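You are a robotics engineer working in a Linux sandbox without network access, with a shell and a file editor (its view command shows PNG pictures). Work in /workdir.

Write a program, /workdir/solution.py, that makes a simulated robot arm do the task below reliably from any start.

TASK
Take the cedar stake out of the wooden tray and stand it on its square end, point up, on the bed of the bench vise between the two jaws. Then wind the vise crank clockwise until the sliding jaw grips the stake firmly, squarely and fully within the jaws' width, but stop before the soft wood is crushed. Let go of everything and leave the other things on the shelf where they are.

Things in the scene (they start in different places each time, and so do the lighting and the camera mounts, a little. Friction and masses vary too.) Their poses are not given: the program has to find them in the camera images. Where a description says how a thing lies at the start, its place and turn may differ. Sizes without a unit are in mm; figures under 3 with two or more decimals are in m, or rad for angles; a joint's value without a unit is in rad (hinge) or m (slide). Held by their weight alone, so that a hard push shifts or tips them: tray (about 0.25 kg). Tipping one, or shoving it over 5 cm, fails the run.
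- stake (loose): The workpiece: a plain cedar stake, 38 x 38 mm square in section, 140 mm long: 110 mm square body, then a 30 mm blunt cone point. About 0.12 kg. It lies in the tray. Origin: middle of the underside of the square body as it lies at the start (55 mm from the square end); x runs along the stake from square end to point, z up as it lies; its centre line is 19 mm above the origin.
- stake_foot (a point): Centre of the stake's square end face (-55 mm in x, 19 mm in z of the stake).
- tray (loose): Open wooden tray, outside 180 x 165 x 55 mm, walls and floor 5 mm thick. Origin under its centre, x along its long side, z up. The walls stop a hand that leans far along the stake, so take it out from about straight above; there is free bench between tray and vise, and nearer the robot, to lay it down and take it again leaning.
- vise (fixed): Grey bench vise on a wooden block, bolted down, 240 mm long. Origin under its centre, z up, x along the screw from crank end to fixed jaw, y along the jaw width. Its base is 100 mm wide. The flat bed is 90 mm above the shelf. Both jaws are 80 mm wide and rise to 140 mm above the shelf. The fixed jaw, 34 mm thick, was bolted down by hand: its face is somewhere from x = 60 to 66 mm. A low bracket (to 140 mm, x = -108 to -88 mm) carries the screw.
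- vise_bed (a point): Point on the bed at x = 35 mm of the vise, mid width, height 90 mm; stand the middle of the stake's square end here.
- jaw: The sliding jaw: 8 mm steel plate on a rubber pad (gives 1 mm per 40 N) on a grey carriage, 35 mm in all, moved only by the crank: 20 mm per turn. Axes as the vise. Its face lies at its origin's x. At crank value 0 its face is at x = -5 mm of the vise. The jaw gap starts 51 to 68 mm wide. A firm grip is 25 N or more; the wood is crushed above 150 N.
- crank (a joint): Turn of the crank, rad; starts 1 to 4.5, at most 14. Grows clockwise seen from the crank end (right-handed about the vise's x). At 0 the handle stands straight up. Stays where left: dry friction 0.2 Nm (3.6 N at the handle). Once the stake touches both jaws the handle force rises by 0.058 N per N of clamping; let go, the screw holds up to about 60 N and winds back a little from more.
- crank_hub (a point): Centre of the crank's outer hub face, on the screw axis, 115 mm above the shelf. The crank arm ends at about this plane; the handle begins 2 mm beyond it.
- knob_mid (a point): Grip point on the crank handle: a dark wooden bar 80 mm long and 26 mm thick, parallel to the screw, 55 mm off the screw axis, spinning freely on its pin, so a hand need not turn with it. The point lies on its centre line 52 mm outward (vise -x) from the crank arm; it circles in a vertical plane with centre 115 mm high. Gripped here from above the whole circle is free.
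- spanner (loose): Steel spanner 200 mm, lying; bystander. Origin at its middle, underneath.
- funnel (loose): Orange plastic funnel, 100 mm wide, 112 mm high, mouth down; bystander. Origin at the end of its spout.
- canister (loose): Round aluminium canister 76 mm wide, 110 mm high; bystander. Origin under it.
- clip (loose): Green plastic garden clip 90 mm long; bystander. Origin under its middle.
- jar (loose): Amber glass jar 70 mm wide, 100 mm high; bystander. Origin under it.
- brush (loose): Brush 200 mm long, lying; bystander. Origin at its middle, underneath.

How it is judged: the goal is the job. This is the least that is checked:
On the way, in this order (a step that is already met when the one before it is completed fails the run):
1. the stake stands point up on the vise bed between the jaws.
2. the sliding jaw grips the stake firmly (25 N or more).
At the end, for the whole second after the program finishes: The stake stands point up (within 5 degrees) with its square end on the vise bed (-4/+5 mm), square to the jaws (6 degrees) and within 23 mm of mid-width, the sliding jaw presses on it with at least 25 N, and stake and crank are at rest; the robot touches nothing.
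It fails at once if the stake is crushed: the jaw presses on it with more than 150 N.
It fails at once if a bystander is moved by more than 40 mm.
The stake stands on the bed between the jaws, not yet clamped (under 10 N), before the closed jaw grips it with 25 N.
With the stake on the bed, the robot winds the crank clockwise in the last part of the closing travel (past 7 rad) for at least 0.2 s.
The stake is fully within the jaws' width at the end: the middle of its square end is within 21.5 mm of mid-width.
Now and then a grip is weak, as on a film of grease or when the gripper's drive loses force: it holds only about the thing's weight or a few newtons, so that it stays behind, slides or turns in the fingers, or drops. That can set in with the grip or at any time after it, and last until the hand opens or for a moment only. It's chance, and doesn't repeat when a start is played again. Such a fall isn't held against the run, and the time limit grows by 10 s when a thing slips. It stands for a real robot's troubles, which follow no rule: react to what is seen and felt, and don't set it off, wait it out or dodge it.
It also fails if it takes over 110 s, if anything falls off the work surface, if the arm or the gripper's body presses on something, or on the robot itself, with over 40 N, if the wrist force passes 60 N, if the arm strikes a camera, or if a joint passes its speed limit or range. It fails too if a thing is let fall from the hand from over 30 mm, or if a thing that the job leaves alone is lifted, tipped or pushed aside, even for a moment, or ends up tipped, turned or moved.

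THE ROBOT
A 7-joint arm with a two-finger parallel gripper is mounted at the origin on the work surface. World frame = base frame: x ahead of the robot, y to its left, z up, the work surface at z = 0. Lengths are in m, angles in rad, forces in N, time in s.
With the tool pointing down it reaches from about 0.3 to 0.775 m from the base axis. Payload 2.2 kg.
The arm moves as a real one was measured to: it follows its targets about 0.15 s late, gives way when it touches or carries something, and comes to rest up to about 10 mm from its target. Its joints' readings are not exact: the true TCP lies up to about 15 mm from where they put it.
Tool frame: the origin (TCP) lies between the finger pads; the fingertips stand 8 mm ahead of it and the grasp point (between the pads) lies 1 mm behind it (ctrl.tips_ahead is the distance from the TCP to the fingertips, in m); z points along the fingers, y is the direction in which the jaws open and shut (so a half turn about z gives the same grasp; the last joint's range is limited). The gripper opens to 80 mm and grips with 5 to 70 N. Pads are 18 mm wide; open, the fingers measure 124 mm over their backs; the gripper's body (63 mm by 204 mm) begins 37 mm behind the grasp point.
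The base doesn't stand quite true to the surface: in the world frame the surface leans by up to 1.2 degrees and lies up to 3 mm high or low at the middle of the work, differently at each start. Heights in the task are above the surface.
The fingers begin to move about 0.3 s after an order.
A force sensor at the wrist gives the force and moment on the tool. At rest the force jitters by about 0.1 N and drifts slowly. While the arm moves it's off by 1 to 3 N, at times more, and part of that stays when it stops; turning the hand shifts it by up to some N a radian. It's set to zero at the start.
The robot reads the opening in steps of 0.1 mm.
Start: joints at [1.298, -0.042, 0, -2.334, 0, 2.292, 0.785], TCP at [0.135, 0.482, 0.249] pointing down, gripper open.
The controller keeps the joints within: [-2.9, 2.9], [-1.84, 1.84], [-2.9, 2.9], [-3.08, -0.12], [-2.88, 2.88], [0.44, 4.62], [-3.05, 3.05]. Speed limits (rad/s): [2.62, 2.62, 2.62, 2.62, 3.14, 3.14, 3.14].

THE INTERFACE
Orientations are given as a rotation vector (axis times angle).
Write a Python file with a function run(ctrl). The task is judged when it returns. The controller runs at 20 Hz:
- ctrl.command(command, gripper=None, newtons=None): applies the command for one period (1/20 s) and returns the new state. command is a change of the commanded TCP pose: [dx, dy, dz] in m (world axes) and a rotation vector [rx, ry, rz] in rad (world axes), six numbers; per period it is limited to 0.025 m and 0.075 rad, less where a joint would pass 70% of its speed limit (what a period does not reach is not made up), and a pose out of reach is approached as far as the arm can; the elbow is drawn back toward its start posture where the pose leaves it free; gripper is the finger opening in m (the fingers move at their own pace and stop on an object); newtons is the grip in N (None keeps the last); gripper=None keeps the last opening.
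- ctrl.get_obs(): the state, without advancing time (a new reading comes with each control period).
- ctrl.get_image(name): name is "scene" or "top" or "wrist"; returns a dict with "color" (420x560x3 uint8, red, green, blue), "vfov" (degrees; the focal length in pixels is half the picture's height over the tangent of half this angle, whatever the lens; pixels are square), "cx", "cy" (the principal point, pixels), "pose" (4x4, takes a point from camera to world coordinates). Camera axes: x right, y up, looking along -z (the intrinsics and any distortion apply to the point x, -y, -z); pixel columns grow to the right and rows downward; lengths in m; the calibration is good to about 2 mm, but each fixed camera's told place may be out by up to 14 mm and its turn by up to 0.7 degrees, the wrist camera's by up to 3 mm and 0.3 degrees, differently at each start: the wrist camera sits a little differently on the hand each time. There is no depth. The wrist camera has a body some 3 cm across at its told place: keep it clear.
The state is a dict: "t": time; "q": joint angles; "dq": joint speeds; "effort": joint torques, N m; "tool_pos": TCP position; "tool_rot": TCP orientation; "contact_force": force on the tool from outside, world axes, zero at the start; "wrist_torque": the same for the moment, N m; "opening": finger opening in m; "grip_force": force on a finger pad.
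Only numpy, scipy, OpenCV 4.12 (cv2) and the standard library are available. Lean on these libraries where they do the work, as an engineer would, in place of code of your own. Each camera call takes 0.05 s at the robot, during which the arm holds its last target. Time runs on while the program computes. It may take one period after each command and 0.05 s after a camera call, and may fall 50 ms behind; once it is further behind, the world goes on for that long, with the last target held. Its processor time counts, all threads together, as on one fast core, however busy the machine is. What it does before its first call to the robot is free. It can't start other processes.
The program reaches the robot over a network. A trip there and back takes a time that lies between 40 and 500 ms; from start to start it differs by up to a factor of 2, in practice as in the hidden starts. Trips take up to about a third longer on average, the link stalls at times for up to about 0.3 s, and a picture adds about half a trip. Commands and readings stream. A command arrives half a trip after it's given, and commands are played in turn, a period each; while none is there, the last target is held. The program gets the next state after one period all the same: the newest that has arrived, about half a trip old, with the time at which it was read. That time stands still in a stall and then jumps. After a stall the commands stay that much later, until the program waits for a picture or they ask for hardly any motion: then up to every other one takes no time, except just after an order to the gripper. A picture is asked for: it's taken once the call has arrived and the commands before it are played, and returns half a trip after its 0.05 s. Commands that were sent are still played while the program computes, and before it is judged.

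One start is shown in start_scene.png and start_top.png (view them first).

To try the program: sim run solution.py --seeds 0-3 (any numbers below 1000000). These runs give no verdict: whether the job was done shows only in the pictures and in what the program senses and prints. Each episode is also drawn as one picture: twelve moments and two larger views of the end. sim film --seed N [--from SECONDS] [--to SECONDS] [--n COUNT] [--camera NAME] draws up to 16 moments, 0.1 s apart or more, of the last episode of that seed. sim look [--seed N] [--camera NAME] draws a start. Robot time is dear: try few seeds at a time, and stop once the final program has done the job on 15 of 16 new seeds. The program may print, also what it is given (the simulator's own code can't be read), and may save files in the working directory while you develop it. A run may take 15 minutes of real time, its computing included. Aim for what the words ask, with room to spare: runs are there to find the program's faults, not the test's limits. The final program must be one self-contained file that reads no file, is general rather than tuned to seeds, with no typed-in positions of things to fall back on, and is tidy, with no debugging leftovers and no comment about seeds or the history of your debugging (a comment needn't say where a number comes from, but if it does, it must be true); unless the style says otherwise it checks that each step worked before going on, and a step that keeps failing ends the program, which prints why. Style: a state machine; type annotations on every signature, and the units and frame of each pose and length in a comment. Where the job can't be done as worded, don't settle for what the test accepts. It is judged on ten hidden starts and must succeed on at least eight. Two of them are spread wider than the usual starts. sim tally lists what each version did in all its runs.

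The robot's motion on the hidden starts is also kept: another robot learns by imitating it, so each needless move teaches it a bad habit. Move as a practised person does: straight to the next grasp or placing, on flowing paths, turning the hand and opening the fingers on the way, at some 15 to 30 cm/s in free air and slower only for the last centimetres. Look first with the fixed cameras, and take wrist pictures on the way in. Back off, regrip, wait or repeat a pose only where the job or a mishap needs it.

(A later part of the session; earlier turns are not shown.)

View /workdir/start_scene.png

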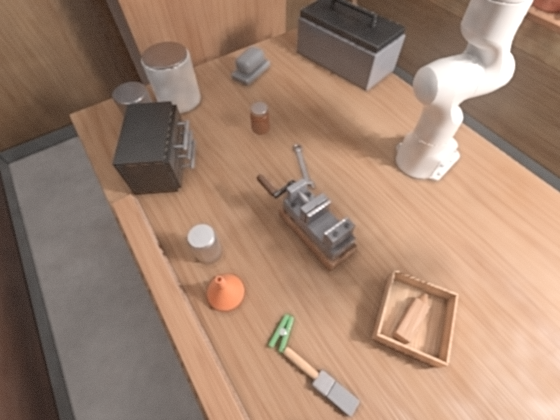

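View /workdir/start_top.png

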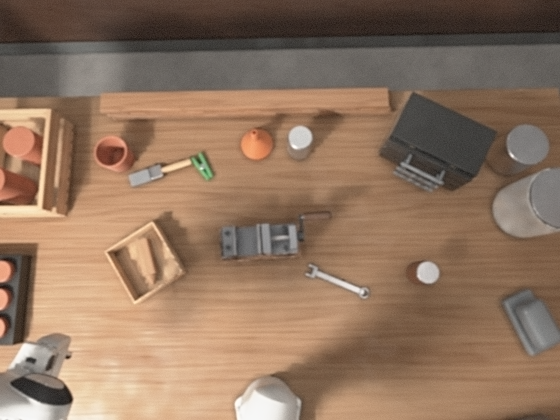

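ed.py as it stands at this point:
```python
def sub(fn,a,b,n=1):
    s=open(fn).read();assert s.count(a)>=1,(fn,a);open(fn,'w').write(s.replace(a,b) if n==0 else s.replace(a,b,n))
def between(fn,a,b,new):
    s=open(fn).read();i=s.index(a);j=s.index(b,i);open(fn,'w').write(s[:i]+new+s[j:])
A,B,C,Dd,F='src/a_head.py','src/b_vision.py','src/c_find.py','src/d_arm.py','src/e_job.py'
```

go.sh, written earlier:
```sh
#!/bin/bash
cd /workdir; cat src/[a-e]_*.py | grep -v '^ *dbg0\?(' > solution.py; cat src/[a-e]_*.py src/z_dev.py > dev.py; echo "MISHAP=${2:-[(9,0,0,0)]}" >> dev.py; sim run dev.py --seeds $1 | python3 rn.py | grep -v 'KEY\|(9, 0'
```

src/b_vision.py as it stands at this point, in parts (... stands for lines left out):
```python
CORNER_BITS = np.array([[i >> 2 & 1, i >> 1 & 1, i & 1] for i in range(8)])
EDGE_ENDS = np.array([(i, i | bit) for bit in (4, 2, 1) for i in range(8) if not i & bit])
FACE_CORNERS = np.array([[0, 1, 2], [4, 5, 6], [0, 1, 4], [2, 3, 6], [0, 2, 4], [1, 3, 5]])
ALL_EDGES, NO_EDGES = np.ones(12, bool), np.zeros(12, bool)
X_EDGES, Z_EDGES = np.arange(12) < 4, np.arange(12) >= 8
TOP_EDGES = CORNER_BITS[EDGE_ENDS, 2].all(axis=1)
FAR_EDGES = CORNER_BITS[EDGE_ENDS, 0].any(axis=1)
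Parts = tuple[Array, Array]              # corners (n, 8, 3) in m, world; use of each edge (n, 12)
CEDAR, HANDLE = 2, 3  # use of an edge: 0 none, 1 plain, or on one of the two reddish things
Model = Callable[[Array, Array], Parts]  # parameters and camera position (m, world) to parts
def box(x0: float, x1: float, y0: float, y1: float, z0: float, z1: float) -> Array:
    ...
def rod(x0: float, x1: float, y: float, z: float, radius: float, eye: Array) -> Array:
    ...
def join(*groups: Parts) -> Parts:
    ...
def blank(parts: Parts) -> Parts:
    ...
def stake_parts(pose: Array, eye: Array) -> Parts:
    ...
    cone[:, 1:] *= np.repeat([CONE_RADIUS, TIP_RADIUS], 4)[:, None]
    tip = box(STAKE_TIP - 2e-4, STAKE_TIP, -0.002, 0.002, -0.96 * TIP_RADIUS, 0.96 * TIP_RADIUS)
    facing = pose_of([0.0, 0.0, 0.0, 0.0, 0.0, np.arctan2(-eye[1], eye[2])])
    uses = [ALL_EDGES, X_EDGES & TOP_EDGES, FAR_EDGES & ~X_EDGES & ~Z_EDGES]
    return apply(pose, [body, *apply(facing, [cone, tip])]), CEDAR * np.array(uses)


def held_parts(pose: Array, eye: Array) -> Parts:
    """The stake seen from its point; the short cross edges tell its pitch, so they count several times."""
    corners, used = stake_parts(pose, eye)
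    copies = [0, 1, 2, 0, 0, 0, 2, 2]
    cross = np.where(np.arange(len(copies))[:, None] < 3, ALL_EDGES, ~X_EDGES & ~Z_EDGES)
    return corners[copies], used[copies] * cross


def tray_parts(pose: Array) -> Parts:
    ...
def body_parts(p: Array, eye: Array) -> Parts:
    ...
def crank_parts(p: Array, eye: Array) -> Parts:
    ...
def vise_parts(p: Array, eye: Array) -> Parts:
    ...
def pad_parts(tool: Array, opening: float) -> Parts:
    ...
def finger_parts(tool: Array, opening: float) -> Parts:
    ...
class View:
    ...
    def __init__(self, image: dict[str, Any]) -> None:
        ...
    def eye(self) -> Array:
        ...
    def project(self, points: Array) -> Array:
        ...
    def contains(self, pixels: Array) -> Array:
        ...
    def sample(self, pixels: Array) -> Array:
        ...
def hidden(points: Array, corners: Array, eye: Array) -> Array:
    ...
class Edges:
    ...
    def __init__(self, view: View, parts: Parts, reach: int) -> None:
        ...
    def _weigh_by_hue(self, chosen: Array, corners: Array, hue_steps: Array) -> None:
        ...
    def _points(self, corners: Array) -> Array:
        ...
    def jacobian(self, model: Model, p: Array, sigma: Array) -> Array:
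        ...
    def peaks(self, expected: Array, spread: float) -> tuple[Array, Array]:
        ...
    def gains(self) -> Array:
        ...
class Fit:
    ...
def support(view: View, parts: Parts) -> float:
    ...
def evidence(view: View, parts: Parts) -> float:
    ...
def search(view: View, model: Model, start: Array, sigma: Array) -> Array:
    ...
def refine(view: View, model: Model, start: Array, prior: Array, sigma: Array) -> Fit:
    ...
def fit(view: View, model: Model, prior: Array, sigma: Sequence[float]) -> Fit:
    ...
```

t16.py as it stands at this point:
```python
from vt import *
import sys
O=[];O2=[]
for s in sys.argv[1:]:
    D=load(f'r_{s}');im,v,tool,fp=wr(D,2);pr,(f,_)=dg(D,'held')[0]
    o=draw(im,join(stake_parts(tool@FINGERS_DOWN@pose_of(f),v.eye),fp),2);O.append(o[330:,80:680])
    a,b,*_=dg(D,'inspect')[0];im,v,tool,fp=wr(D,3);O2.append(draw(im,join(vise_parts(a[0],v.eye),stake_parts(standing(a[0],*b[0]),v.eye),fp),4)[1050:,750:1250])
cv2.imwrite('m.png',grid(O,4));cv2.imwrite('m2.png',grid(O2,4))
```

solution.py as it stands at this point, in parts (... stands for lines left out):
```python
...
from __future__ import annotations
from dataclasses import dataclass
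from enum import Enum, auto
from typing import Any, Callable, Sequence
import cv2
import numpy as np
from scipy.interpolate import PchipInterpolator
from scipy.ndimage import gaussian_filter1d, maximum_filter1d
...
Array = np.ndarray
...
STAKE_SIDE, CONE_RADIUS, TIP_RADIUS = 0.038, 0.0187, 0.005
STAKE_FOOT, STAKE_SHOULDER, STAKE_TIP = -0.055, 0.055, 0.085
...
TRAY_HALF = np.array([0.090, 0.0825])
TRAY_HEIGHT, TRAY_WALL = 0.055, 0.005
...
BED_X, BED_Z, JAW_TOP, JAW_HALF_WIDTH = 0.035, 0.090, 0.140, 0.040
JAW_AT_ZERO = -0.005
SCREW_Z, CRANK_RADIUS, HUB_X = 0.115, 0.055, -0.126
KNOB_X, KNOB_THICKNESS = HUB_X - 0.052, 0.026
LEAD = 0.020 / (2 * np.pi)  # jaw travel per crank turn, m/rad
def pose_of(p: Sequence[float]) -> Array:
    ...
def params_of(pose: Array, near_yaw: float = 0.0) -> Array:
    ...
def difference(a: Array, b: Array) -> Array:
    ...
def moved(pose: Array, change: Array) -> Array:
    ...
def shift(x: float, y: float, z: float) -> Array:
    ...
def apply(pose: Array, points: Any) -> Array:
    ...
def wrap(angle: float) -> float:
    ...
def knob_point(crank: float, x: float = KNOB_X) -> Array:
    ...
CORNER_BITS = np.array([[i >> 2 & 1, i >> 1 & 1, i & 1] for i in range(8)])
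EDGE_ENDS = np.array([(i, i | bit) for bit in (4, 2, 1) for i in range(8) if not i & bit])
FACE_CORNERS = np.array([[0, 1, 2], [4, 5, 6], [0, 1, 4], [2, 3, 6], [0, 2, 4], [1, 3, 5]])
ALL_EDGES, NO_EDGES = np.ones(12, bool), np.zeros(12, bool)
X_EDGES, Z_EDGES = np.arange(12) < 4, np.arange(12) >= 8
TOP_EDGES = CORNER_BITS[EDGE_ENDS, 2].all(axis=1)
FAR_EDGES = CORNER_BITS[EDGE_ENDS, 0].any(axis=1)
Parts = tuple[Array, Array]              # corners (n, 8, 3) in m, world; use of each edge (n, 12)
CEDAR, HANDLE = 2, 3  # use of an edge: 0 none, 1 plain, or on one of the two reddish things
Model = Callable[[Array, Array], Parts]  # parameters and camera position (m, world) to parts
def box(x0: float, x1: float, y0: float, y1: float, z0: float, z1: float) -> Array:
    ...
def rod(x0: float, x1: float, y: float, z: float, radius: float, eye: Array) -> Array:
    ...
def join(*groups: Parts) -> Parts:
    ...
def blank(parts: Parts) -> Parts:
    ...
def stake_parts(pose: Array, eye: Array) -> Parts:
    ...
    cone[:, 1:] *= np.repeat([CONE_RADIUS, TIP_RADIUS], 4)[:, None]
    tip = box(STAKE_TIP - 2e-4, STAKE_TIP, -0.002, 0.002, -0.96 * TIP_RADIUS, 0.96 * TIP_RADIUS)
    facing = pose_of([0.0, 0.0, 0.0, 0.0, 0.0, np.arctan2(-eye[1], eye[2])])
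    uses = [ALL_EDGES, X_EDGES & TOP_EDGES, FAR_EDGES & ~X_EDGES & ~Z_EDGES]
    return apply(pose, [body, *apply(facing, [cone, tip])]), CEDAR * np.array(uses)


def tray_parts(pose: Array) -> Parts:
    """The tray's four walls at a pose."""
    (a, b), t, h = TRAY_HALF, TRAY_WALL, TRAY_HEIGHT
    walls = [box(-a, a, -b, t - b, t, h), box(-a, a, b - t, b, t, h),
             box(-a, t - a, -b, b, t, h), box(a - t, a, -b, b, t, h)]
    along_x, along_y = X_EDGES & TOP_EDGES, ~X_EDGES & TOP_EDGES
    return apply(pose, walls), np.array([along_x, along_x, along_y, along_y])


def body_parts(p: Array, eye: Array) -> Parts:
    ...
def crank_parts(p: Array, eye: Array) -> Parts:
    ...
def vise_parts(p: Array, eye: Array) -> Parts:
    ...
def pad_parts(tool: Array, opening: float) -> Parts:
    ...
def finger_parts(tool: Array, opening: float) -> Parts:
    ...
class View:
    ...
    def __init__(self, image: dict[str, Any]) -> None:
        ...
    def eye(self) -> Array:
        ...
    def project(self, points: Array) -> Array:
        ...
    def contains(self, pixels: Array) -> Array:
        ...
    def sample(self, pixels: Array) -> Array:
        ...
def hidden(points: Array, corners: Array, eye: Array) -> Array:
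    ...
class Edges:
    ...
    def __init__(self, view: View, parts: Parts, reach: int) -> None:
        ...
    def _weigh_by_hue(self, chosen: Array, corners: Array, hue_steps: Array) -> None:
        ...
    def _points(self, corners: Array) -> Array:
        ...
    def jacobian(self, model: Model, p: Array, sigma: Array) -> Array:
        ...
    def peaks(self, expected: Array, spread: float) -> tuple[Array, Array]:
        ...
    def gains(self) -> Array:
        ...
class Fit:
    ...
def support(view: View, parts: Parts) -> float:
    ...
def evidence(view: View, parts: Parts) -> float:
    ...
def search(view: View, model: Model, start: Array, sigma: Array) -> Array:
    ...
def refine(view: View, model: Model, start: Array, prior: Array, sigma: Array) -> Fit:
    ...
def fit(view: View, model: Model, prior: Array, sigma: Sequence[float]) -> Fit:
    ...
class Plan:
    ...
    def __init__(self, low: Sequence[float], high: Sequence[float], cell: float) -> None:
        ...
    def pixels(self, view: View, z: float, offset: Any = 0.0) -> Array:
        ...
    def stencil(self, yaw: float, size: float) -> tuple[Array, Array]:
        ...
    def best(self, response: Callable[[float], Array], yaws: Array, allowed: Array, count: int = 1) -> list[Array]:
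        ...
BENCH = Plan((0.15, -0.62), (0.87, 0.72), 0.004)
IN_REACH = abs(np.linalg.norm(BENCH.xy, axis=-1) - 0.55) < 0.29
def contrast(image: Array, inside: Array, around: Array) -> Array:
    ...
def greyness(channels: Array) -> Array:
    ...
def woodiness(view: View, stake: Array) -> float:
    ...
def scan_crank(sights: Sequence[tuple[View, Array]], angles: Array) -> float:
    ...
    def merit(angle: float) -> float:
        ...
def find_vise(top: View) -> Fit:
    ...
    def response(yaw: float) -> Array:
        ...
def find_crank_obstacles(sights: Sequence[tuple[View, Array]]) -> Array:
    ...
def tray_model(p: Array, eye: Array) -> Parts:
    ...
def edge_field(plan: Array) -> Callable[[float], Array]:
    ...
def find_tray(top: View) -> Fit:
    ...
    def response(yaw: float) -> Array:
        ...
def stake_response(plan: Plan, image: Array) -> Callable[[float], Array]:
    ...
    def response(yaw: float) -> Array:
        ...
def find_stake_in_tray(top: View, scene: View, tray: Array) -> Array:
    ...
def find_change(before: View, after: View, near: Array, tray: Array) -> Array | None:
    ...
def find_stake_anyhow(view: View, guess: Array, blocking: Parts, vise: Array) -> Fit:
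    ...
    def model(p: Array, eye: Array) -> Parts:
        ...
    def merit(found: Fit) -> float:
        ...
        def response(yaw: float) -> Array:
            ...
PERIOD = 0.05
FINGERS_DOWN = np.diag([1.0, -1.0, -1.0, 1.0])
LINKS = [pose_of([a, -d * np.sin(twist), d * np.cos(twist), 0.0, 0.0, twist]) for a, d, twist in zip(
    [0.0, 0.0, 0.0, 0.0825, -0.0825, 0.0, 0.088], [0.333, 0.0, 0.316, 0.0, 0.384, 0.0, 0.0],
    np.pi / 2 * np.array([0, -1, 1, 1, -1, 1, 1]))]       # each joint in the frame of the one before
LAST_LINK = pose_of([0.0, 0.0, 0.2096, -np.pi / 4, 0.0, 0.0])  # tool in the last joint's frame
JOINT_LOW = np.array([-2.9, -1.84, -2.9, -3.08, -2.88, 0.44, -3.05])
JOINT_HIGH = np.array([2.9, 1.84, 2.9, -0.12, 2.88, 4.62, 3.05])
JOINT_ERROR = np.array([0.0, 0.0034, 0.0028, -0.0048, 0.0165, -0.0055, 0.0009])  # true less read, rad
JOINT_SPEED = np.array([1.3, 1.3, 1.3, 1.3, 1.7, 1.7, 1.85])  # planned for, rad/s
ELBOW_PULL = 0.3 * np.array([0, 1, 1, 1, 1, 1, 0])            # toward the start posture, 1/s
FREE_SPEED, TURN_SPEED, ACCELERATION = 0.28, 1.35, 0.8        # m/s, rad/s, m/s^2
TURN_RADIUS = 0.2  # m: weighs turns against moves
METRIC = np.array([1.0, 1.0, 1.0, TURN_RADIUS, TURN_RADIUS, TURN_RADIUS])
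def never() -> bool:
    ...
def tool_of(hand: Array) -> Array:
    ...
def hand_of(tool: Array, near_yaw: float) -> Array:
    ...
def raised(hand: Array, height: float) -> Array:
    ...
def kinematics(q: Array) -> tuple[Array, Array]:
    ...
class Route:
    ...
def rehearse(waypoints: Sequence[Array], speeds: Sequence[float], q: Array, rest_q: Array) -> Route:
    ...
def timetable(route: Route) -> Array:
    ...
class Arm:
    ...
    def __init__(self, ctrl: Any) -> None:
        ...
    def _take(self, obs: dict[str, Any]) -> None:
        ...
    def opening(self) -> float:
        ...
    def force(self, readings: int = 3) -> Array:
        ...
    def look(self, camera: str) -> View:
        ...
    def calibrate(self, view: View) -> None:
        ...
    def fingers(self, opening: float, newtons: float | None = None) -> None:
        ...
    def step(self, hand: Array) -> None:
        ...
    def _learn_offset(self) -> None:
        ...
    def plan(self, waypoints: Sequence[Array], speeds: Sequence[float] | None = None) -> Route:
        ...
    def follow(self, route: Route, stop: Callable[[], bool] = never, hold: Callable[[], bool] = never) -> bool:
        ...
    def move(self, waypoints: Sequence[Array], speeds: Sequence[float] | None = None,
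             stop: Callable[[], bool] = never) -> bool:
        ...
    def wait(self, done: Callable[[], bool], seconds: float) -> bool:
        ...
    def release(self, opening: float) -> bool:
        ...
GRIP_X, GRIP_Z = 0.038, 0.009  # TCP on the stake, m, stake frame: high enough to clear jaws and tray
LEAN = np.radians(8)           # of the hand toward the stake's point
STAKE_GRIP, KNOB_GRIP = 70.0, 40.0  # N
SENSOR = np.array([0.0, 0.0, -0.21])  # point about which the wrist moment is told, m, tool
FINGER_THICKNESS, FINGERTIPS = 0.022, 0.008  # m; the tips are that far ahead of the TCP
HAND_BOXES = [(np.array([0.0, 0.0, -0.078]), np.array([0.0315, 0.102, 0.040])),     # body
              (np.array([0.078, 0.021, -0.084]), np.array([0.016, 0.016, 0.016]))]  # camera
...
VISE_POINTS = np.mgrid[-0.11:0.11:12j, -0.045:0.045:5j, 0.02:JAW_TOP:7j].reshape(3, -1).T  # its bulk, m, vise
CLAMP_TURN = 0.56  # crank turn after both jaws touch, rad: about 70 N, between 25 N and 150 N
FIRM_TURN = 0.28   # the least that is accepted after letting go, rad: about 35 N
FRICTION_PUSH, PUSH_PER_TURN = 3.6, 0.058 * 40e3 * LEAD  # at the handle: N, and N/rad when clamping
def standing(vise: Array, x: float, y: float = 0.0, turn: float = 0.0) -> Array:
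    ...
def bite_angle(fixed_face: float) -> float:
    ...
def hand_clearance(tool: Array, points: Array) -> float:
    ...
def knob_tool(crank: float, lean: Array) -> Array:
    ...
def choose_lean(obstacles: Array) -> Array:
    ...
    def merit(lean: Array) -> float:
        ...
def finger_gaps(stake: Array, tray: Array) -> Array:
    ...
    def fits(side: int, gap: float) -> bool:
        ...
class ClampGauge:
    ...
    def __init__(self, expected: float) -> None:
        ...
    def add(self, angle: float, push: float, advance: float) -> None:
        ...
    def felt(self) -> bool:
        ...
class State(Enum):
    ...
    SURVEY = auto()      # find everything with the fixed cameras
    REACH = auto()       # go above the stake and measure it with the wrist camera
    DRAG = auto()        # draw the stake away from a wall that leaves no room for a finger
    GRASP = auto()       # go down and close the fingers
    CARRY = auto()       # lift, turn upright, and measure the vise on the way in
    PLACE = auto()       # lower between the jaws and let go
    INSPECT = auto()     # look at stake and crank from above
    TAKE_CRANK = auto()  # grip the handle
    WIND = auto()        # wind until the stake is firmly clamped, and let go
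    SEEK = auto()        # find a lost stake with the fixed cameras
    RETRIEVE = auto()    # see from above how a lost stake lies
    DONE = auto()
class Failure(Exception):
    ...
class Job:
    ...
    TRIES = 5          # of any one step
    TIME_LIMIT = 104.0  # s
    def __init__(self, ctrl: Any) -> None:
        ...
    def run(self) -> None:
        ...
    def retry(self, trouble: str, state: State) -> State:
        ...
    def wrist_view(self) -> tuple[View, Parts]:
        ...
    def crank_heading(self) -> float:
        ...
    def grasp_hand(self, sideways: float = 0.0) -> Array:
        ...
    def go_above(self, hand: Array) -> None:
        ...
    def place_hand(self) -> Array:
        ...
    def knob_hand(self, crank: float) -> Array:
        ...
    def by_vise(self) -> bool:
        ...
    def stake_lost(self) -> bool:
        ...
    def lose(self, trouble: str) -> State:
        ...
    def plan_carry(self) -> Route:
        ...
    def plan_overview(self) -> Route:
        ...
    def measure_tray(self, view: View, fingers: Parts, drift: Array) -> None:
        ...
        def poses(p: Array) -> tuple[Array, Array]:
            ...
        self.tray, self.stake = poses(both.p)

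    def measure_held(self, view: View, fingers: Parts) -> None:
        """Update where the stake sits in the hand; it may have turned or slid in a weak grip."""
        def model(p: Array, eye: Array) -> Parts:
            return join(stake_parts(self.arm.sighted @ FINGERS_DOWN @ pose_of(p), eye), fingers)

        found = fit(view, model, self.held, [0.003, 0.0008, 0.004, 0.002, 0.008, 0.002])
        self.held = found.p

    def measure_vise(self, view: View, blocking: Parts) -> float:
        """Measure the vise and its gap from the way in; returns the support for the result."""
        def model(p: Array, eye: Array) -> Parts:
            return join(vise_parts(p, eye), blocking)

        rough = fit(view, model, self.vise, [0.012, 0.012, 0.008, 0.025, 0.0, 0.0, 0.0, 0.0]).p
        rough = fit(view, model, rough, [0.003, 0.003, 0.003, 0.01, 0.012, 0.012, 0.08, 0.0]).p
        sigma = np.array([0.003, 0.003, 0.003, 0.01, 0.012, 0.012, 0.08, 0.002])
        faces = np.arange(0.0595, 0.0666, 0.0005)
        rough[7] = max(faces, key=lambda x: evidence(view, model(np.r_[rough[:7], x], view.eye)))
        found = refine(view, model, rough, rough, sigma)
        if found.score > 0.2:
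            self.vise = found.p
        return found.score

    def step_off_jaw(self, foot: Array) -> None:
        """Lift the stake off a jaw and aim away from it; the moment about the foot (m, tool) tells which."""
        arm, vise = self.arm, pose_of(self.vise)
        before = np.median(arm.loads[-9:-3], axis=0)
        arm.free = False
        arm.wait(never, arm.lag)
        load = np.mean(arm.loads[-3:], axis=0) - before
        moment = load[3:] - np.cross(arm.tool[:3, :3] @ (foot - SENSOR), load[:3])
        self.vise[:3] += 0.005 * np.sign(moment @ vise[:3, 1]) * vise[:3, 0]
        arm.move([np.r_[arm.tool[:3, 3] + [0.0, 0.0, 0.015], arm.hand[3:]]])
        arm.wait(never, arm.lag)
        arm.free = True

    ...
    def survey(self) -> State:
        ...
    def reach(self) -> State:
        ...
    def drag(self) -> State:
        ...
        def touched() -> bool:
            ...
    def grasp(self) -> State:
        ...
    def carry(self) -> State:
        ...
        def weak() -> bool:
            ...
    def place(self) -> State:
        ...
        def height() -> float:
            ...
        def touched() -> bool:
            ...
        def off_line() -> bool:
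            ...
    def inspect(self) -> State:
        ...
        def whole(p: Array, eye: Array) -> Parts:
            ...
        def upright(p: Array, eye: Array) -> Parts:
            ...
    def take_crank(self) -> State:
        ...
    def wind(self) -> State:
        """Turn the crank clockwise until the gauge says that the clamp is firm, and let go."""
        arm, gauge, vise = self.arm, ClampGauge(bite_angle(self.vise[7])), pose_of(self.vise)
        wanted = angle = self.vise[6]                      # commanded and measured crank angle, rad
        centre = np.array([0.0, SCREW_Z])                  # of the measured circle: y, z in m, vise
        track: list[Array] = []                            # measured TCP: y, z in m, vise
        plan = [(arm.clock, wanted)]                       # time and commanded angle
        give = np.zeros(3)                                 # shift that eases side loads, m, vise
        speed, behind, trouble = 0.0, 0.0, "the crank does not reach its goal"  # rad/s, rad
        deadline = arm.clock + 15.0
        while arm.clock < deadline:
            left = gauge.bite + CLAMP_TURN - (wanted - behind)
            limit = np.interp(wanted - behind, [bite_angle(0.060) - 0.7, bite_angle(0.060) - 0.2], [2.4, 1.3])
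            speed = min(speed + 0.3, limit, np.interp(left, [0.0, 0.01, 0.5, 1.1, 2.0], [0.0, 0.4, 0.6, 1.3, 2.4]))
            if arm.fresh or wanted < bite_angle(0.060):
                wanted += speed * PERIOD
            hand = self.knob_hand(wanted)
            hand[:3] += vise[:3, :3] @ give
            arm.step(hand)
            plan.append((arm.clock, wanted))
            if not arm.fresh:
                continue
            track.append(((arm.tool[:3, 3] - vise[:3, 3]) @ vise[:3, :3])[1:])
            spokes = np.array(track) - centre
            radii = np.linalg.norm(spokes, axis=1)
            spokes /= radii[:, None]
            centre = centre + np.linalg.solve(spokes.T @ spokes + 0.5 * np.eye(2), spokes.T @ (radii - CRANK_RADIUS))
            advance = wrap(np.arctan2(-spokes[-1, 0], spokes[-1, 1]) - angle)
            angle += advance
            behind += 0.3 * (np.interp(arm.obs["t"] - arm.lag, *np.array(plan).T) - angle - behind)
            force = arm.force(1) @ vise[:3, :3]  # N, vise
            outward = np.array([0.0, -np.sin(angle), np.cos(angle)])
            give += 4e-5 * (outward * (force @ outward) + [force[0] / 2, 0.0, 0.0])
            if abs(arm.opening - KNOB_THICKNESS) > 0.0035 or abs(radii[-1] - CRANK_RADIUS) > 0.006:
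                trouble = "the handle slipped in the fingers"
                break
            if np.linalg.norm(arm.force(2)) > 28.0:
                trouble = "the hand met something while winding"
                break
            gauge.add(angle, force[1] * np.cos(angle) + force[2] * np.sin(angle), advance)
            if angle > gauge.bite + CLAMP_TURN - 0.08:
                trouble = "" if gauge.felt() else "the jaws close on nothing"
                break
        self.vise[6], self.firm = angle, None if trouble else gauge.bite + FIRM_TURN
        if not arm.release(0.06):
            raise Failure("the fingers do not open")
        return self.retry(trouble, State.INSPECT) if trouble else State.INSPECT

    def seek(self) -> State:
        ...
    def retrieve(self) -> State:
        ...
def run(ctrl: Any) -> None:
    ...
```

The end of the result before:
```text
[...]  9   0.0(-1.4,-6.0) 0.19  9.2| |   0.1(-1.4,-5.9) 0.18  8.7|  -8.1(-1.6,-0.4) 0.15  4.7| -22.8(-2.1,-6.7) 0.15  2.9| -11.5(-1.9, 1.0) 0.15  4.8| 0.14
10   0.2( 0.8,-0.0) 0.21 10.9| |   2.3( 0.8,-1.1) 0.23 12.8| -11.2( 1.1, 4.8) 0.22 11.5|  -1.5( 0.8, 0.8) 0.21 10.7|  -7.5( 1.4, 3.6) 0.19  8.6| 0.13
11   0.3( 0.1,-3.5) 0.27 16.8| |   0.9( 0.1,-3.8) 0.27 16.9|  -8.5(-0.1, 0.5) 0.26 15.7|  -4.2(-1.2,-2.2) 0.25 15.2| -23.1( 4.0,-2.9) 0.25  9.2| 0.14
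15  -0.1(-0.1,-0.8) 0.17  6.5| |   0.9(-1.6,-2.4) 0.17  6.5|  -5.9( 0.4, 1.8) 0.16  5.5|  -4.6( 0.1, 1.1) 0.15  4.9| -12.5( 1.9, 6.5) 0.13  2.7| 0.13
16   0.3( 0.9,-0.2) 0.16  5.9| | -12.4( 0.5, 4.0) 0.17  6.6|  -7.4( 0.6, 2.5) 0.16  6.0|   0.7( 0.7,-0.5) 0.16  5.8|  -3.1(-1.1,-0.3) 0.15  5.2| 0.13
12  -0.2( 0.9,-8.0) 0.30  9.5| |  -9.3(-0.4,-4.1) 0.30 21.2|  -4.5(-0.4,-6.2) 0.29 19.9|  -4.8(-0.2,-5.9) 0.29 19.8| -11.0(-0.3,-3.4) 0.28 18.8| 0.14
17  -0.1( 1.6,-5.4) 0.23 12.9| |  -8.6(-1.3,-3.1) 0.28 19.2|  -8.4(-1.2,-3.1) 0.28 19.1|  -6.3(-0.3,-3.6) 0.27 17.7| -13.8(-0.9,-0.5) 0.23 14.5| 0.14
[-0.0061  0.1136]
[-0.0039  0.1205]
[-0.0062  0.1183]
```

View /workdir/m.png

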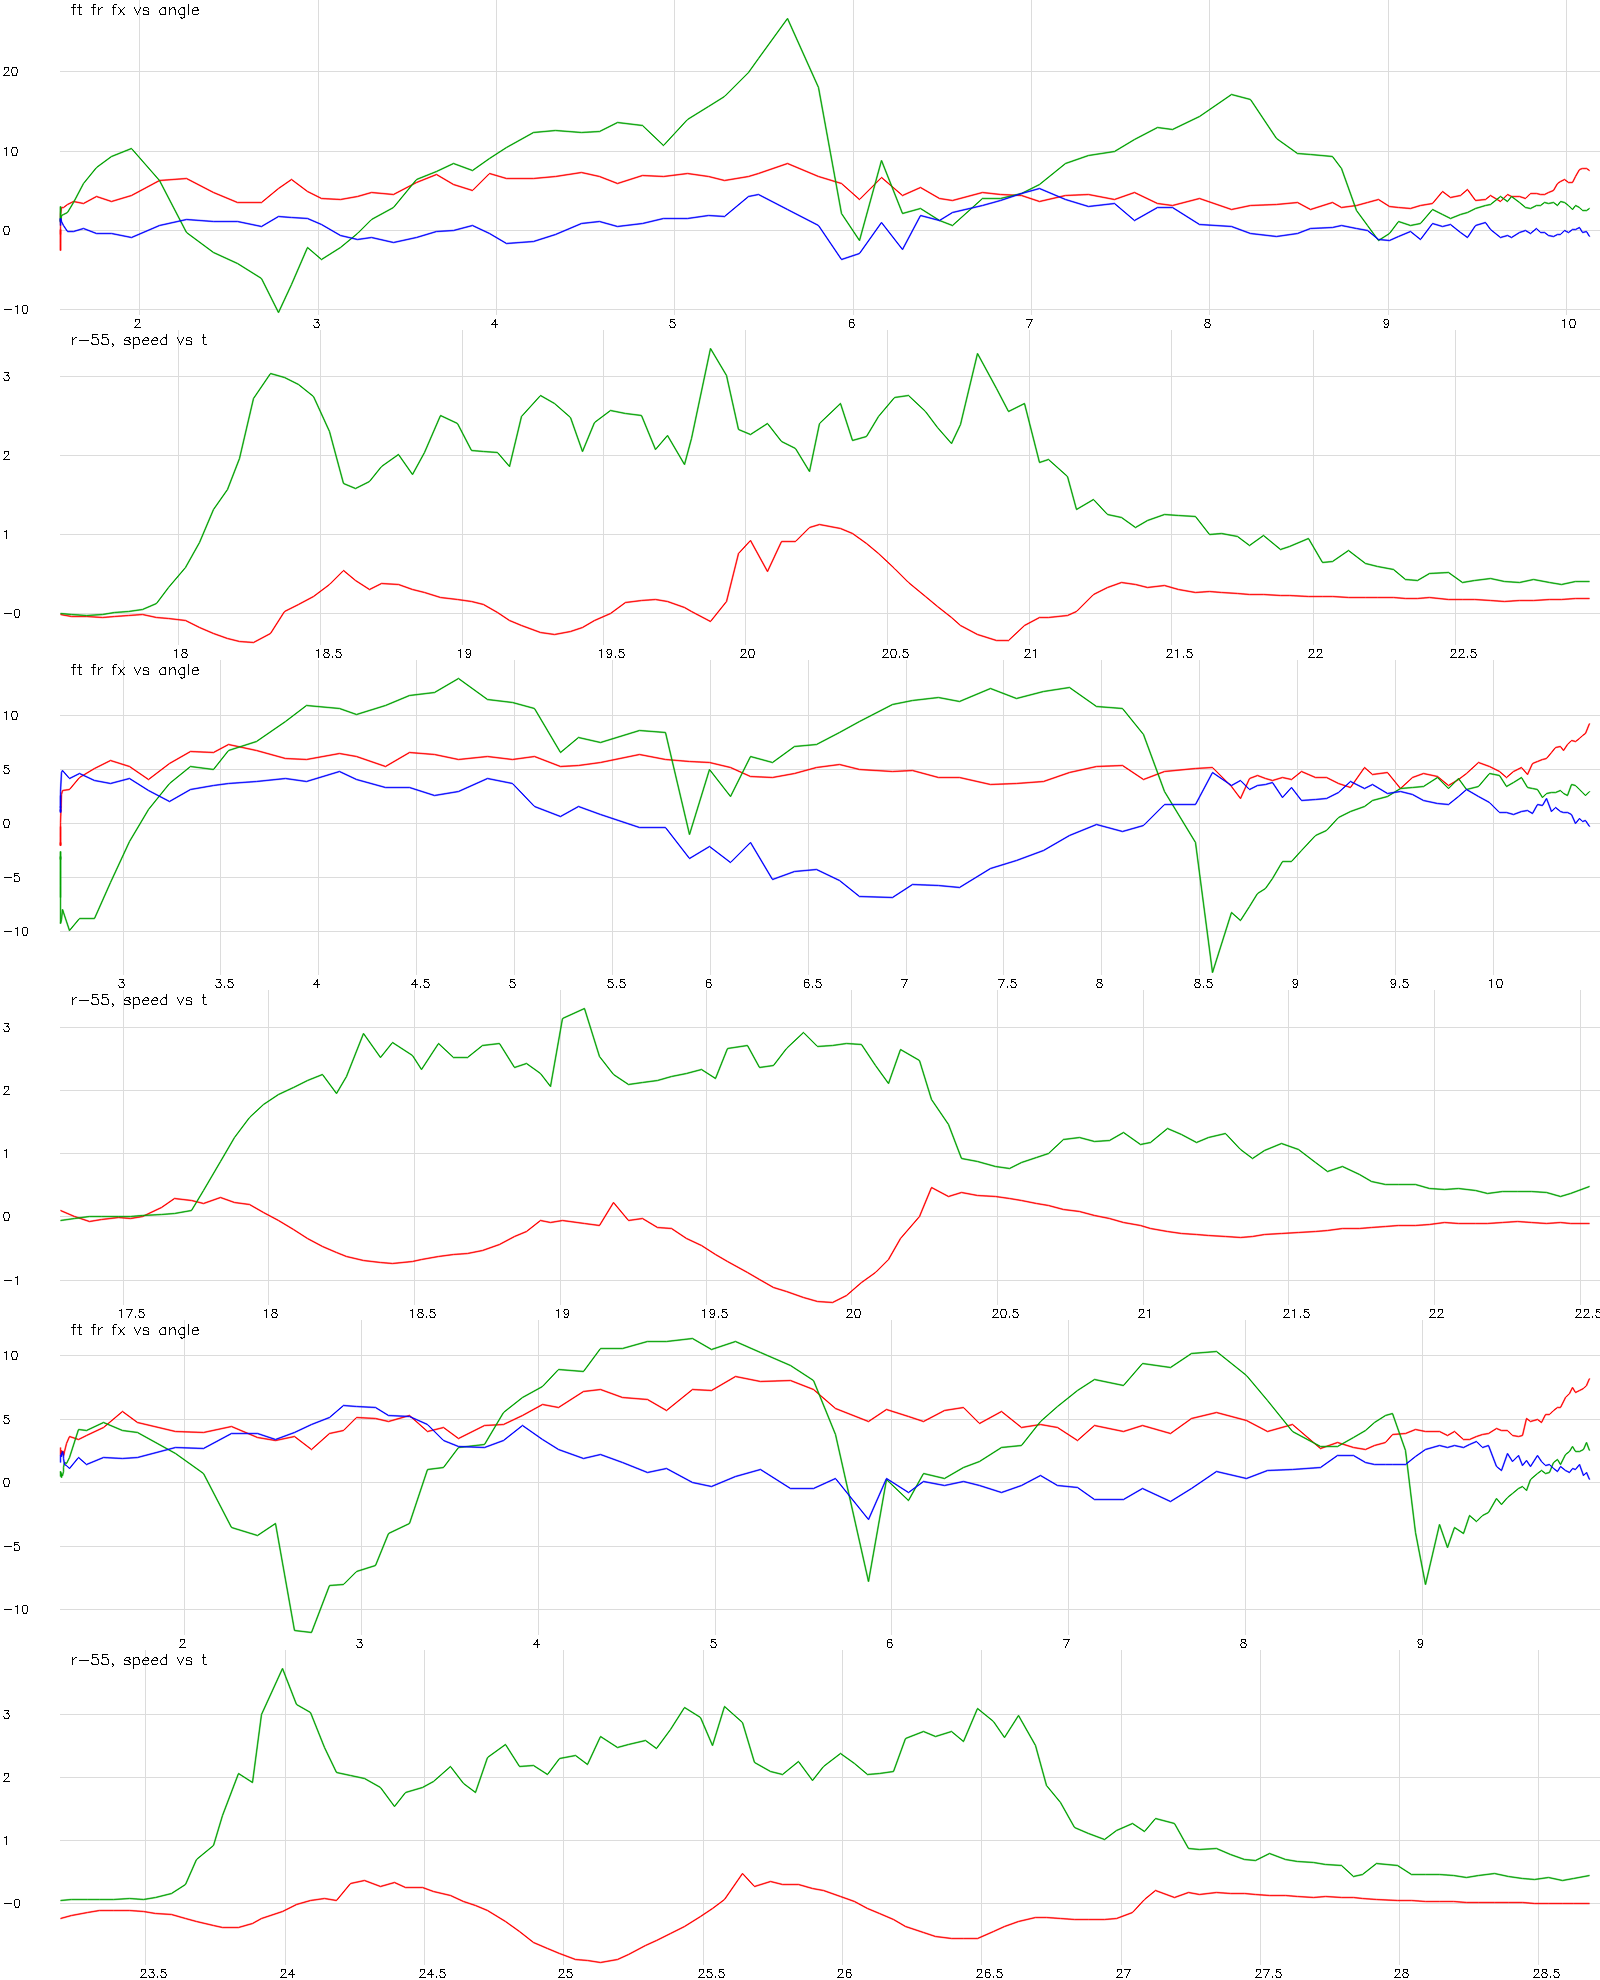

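```bash
cd /workdir && python3 - <<'E'
from ed import *
between(B,'def held_parts','def tray_parts','')
between(F,"        found = fit(view, model, self.held,","    def measure_vise",'''        def merit(p: Array) -> float:
            return evidence(view, model(p, view.eye))

        firm = fit(view, model, self.held, [0.003, 0.0008, 0.004, 0.002, 0.008, 0.002]).p
        sagged = max((fit(view, model, params_of(pose_of([0.0, 0.0, 0.0, 0.0, -sag, 0.0]) @ pose_of(self.held)),
                          [0.004, 0.0008, 0.003, 0.002, 0.05, 0.002]).p
                      for sag in np.radians([3, 10, 18, 27, 37, 47])), key=merit)
        dbg('held', self.held, Fit(firm, merit(firm)), Fit(sagged, merit(sagged)))
        self.held = sagged if merit(sagged) > 1.3 * max(merit(firm), 1.0) + 1.5 else firm

''')
sub(F,'''            speed = min(speed + 0.3, limit, ''','''            limit = min(limit, np.interp(np.linalg.norm(arm.force(2)), [12.0, 20.0], [2.4, 1.2]))
            speed = min(speed + 0.3, max(limit, speed - 0.3), ''')
sub(F,"            hand[:3] += vise[:3, :3] @ give\n","""            wide = 0.011 * speed ** 2 * (knob_point(wanted, 0.0) - [0.0, 0.0, SCREW_Z])  # the arm cuts corners
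            hand[:3] += vise[:3, :3] @ (give + wide)
""")
sub(F,"> 28.0:","> 30.0:")
sub(F,"0.005 * np.sign","0.006 * np.sign")
E
sed -i 's/held_parts/stake_parts/' t32.py; sed -i "s/pr,(f,_)=dg(D,'held')\[0\]/pr,(f,_),*_=dg(D,'held')[0]/" t16.py
./go.sh 13 "[(0,1.3,'drop',.35)]"; ./go.sh 18 "[(0,1.15,0.0383,.3)]"; ./go.sh 19 "[(0,2.0,'drop',.2)]"
```

```text
seed 13: ran (42.19 s, 2.12 s of it while the program computed)
  peaks (forces smoothed over 0.04 s; joint_speed as a share of its limit): {'wrist_N': 14.31, 'joint_speed': 0.49}
  printed:
    3.2 pads [-0.0004 -0.0017  0.0013] s=0.38
    3.2 stake [0.4706 0.369  0.024  0.6283 0.     0.    ] [0.4573 0.3508 0.029  0.6786 0.     0.    ] s=0.39
    3.2 gaps [0.01 0.01]
    MISHAP (0, 1.3, 'drop', 0.35)
    4.6 carry 4.4916 [ 1.1296  0.5132 -0.7586 -1.8734 -0.7032  1.8766  2.9317]
    5.2 gripped [0.0006 0.0006 0.0006 0.0011 0.0014 0.002 ] [0.3642 0.453  0.0525]
    6.9 s: the grip on the stake failed
    8.2 anyhow (array([ 0.49 ,  0.345,  0.022,  9.197, -0.003,  0.005]), 0.21, 4.8) (array([0.488, 0.345, 0.03 , 6.078, 0.231, 0.002]), 0.2, 5.0) (array([ 0.49 ,  0.345,  0.023,  6.029, -0.149, -0.004]), 0.22, 11.8) (array([ 0.49 ,  0.345,  0.024,  6.049, -0.015, -0.003]), 0.25, 12.9)
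    8.2 retrieve [ 0.4571  0.3508  0.0288  0.6803  0.0079 -0.0021] [ 0.4898  0.3451  0.0238  6.0488 -0.015  -0.0031] s=0.25
    10.2 stake [ 0.4898  0.3451  0.0238 -0.2343 -0.015  -0.0031] [ 0.4885  0.345   0.0268 -0.2289  0.0124  0.0122] s=0.31
    11.7 press 0.003 [-0.8268 -0.826   3.3405]
    14.2 stake [ 0.4697  0.3483  0.0268 -0.2289  0.0124  0.0122] [ 0.4734  0.3547  0.028  -0.2448  0.0256  0.0224] s=0.32
    14.2 gaps [0.01 0.01]
    15.5 carry 3.9061 [ 0.8589  0.4323 -0.4395 -1.8581 -0.8414  1.7863  3.0095]
    16.1 gripped [ 0.0012  0.0011  0.002   0.0019  0.0036 -0.0006] [ 0.8016  0.3185 -0.0409]
    17.4 s: the grip on the stake failed
    18.9 anyhow (array([ 0.495,  0.351,  0.045, -1.831, -1.585,  0.002]), 0.21, 3.9) (array([ 0.473,  0.357,  0.022,  9.167, -0.069, -0.017]), 0.34, 8.7) (array([ 0.475,  0.356,  0.028, -0.258, -0.011,  0.008]), 0.42, 19.8) (array([ 0.476,  0.356,  0.028,  6.026, -0.016,  0.002]), 0.42, 19.9)
    18.9 retrieve [ 0.4734  0.3547  0.028  -0.2448  0.0256  0.0224] [ 0.4755  0.3561  0.0283  6.026  -0.0161  0.002 ] s=0.42
    20.7 stake [ 0.4755  0.3561  0.0283 -0.2572 -0.0161  0.002 ] [ 0.4752  0.3568  0.0289 -0.255   0.0024  0.0213] s=0.34
    20.7 gaps [0.01 0.01]
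    22.0 carry 3.868 [ 0.8598  0.4325 -0.4406 -1.8582 -0.841   1.7866  3.0092]
    22.9 gripped [ 0.0009  0.0006  0.0016 -0.0015  0.0044  0.0007] [ 0.8442  0.5387 -0.1946]
    25.5 q [ 0.8517  0.4075 -0.4354 -1.8812 -0.82    1.8466  2.9964] 0.0376 69.9288
    25.5 held [-0.0368 -0.     -0.016  -0.     -0.1435  0.    ] [-0.0372 -0.0005 -0.0158  0.0001 -0.1453  0.0001] s=7.43 [-0.0361 -0.0005 -0.0222  0.0004 -0.2496 -0.0001] s=9.59
    25.5 vise [ 0.5298 -0.0116  0.      1.5647  0.      0.      2.16    0.063 ] [ 0.517  -0.0231  0.0033  1.5591  0.0037  0.0063  2.322   0.0614] s=0.39
    28.5 placed 0.0334 0.0003 [-0.3072 -1.0763  2.8465] [ 0.0001  0.0004  0.0001 -0.0176 -0.0079  0.0001] [ 0.623   0.1397 -0.2648]
    31.1 inspect [ 0.5153 -0.0229  0.0024  1.5567 -0.0008  0.0122  2.3082  0.0614] s=0.36 [ 0.0367 -0.0021  0.0124] s=0.52 0.9998 None
    33.6 knob [0. 0.] [ 1.0097 -0.0111 -0.1266]
    38.3 felt 3.9323 0.4945
    38.3 wound 9.3827 9.691 8.9259 8.8881 [0.0012 0.0005 0.0008] [-0.002   0.1124]
    40.8 inspect [ 0.5153 -0.0228  0.0012  1.5537 -0.0032  0.0111  9.4101  0.0614] s=0.35 [ 0.0467 -0.0025 -0.0061] s=0.70 0.9997 9.1681
    Done: the stake stands clamped in the vise.
seed 13 drawn, picture: /workdir/pics/film_66_13.png
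1 run
seed 18: ran (44.44 s, 2.21 s of it while the program computed)
  peaks (forces smoothed over 0.04 s; joint_speed as a share of its limit): {'wrist_N': 15.19, 'joint_speed': 0.6}
  printed:
    4.1 pads [ 0.0015 -0.0007  0.0018] s=0.39
    4.1 stake [0.4382 0.2456 0.024  0.     0.     0.    ] [ 0.4396  0.2421  0.0283 -0.0316  0.      0.    ] s=0.44
    4.1 gaps [0.01 0.01]
    MISHAP (0, 1.15, 0.0383, 0.3)
    5.4 carry 3.7321 [ 0.7846  0.6876 -0.6502 -1.5896 -0.7012  1.9393  2.7901]
    6.1 gripped [ 0.0014  0.0025 -0.0002  0.0108  0.0058 -0.0198] [0.2387 0.1857 0.0404]
    7.5 s: the grip on the stake failed
    8.9 anyhow (array([ 0.517,  0.213,  0.012,  4.574, -0.007,  0.013]), 0.16, 2.4) (array([0.486, 0.284, 0.033, 3.013, 0.003, 0.   ]), 0.17, 2.8) (array([ 0.379,  0.239,  0.034,  7.719, -0.001,  0.003]), 0.15, 3.3) (array([0.442, 0.327, 0.017, 9.283, 0.007, 0.039]), 0.15, 2.6)
    8.9 retrieve [ 0.4399  0.2424  0.0276 -0.037  -0.0216  0.0064] [ 0.3789  0.239   0.0336  7.7186 -0.0013  0.0032] s=0.15
    8.9 s: cannot find the stake
    12.5 change 0.4487
    12.5 seek [0.6865 0.0982 0.019  2.8798 0.     0.    ]
    15.9 anyhow (array([ 0.707,  0.14 ,  0.027,  2.902, -0.301,  0.009]), 0.33, 10.5) (array([ 0.71 ,  0.139,  0.026,  9.162, -0.024,  0.013]), 0.43, 20.5) (array([ 0.71 ,  0.139,  0.027,  2.878, -0.023,  0.009]), 0.45, 21.5) (array([ 0.71 ,  0.139,  0.03 ,  2.873, -0.018, -0.016]), 0.48, 22.7)
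    15.9 retrieve [0.6865 0.0982 0.019  2.8798 0.     0.    ] [ 0.7099  0.1387  0.0299  2.8729 -0.0184 -0.0157] s=0.48
    19.5 stake [ 0.7099  0.1387  0.0299  2.8729 -0.0184 -0.0157] [ 0.7087  0.141   0.0294  2.8792 -0.0099  0.0056] s=0.54
    19.5 gaps [0.01 0.01]
    21.2 carry 7.3086 [ 1.0046  0.8389 -0.9642 -1.6143 -0.4364  2.042   2.6542]
    21.9 gripped [ 0.0018 -0.0009  0.0028 -0.011  -0.0098  0.0084] [ 0.4706 -0.5751 -0.0293]
    26.9 q [ 0.8922  0.7414 -0.7995 -1.5905 -0.5661  1.9813  2.7328] 0.0375 69.9087
    26.9 held [-0.0338 -0.     -0.0173 -0.     -0.1559 -0.    ] [-0.0344 -0.0011 -0.0194 -0.0003 -0.1533 -0.0002] s=12.46 [-0.033  -0.0011 -0.0255 -0.0004 -0.2428 -0.0001] s=13.78
    26.9 vise [ 0.6254 -0.0955  0.      1.5295  0.      0.      2.16    0.063 ] [ 0.6256 -0.1021  0.0075  1.5205 -0.0001 -0.0247  2.2098  0.062 ] s=0.37
    29.9 placed 0.034 -0.0001 [-0.4477 -0.328   2.5425] [-0.002   0.0014 -0.0004 -0.019   0.0015  0.0012] [ 1.1287  0.0089 -0.0991]
    32.9 inspect [ 0.6243 -0.1027  0.0069  1.5222 -0.001  -0.0209  2.1998  0.062 ] s=0.35 [ 0.0366  0.0002 -0.0158] s=0.76 0.9999 None
    35.6 knob [24.  8.] [-0.0018 -0.7962 -0.1612]
    40.4 felt 3.4807 0.4971
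    40.4 wound 9.4853 9.8446 9.1015 8.9881 [0.0006 0.0033 0.0035] [-0.002   0.1144]
    43.0 inspect [ 0.6241 -0.1029  0.0054  1.5208 -0.0025 -0.0215  9.5028  0.062 ] s=0.36 [ 0.045  -0.0004 -0.0083] s=0.72 1.0 9.2681
    Done: the stake stands clamped in the vise.
seed 18 drawn, picture: /workdir/pics/film_67_18.png
1 run
seed 19: ran (16.31 s, 1.15 s of it while the program computed)
  peaks (forces smoothed over 0.04 s; joint_speed as a share of its limit): {'wrist_N': 3.4, 'joint_speed': 0.45}
  printed:
    3.5 pads [-0.      0.0013  0.0008] s=0.33
    3.5 stake [0.3786 0.4227 0.024  0.1047 0.     0.    ] [0.3815 0.4111 0.0277 0.1208 0.     0.    ] s=0.34
    3.5 gaps [0.01 0.01]
    MISHAP (0, 2.0, 'drop', 0.2)
    4.9 carry 3.8213 [ 0.9853  0.5671 -0.6914 -1.7887 -0.7621  1.9025  2.9023]
    5.6 gripped [-0.0002  0.0021  0.0014  0.0108  0.0099 -0.0093] [-0.1027 -0.0324 -0.3609]
    7.8 s: the grip on the stake failed
    11.2 change 0.5463
    11.2 seek [0.591  0.161  0.019  4.9742 0.     0.    ]
    14.3 anyhow (array([ 0.601,  0.173,  0.04 ,  4.934, -0.267,  0.003]), 0.18, 3.9) (array([ 0.603,  0.174,  0.046,  4.888,  0.263, -0.111]), 0.22, 7.1) (array([ 0.598,  0.177,  0.023, -1.38 , -0.01 ,  0.019]), 0.22, 8.1) (array([ 0.598,  0.177,  0.023,  4.902, -0.005,  0.019]), 0.22, 8.0)
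    14.3 retrieve [ 0.591  0.161  0.019 -1.309  0.     0.   ] [ 0.5976  0.1768  0.0229 -1.38   -0.0102  0.0194] s=0.22
    Stopped: the stake has fallen where the hand cannot get at it
seed 19 drawn, picture: /workdir/pics/film_68_19.png
1 run
```

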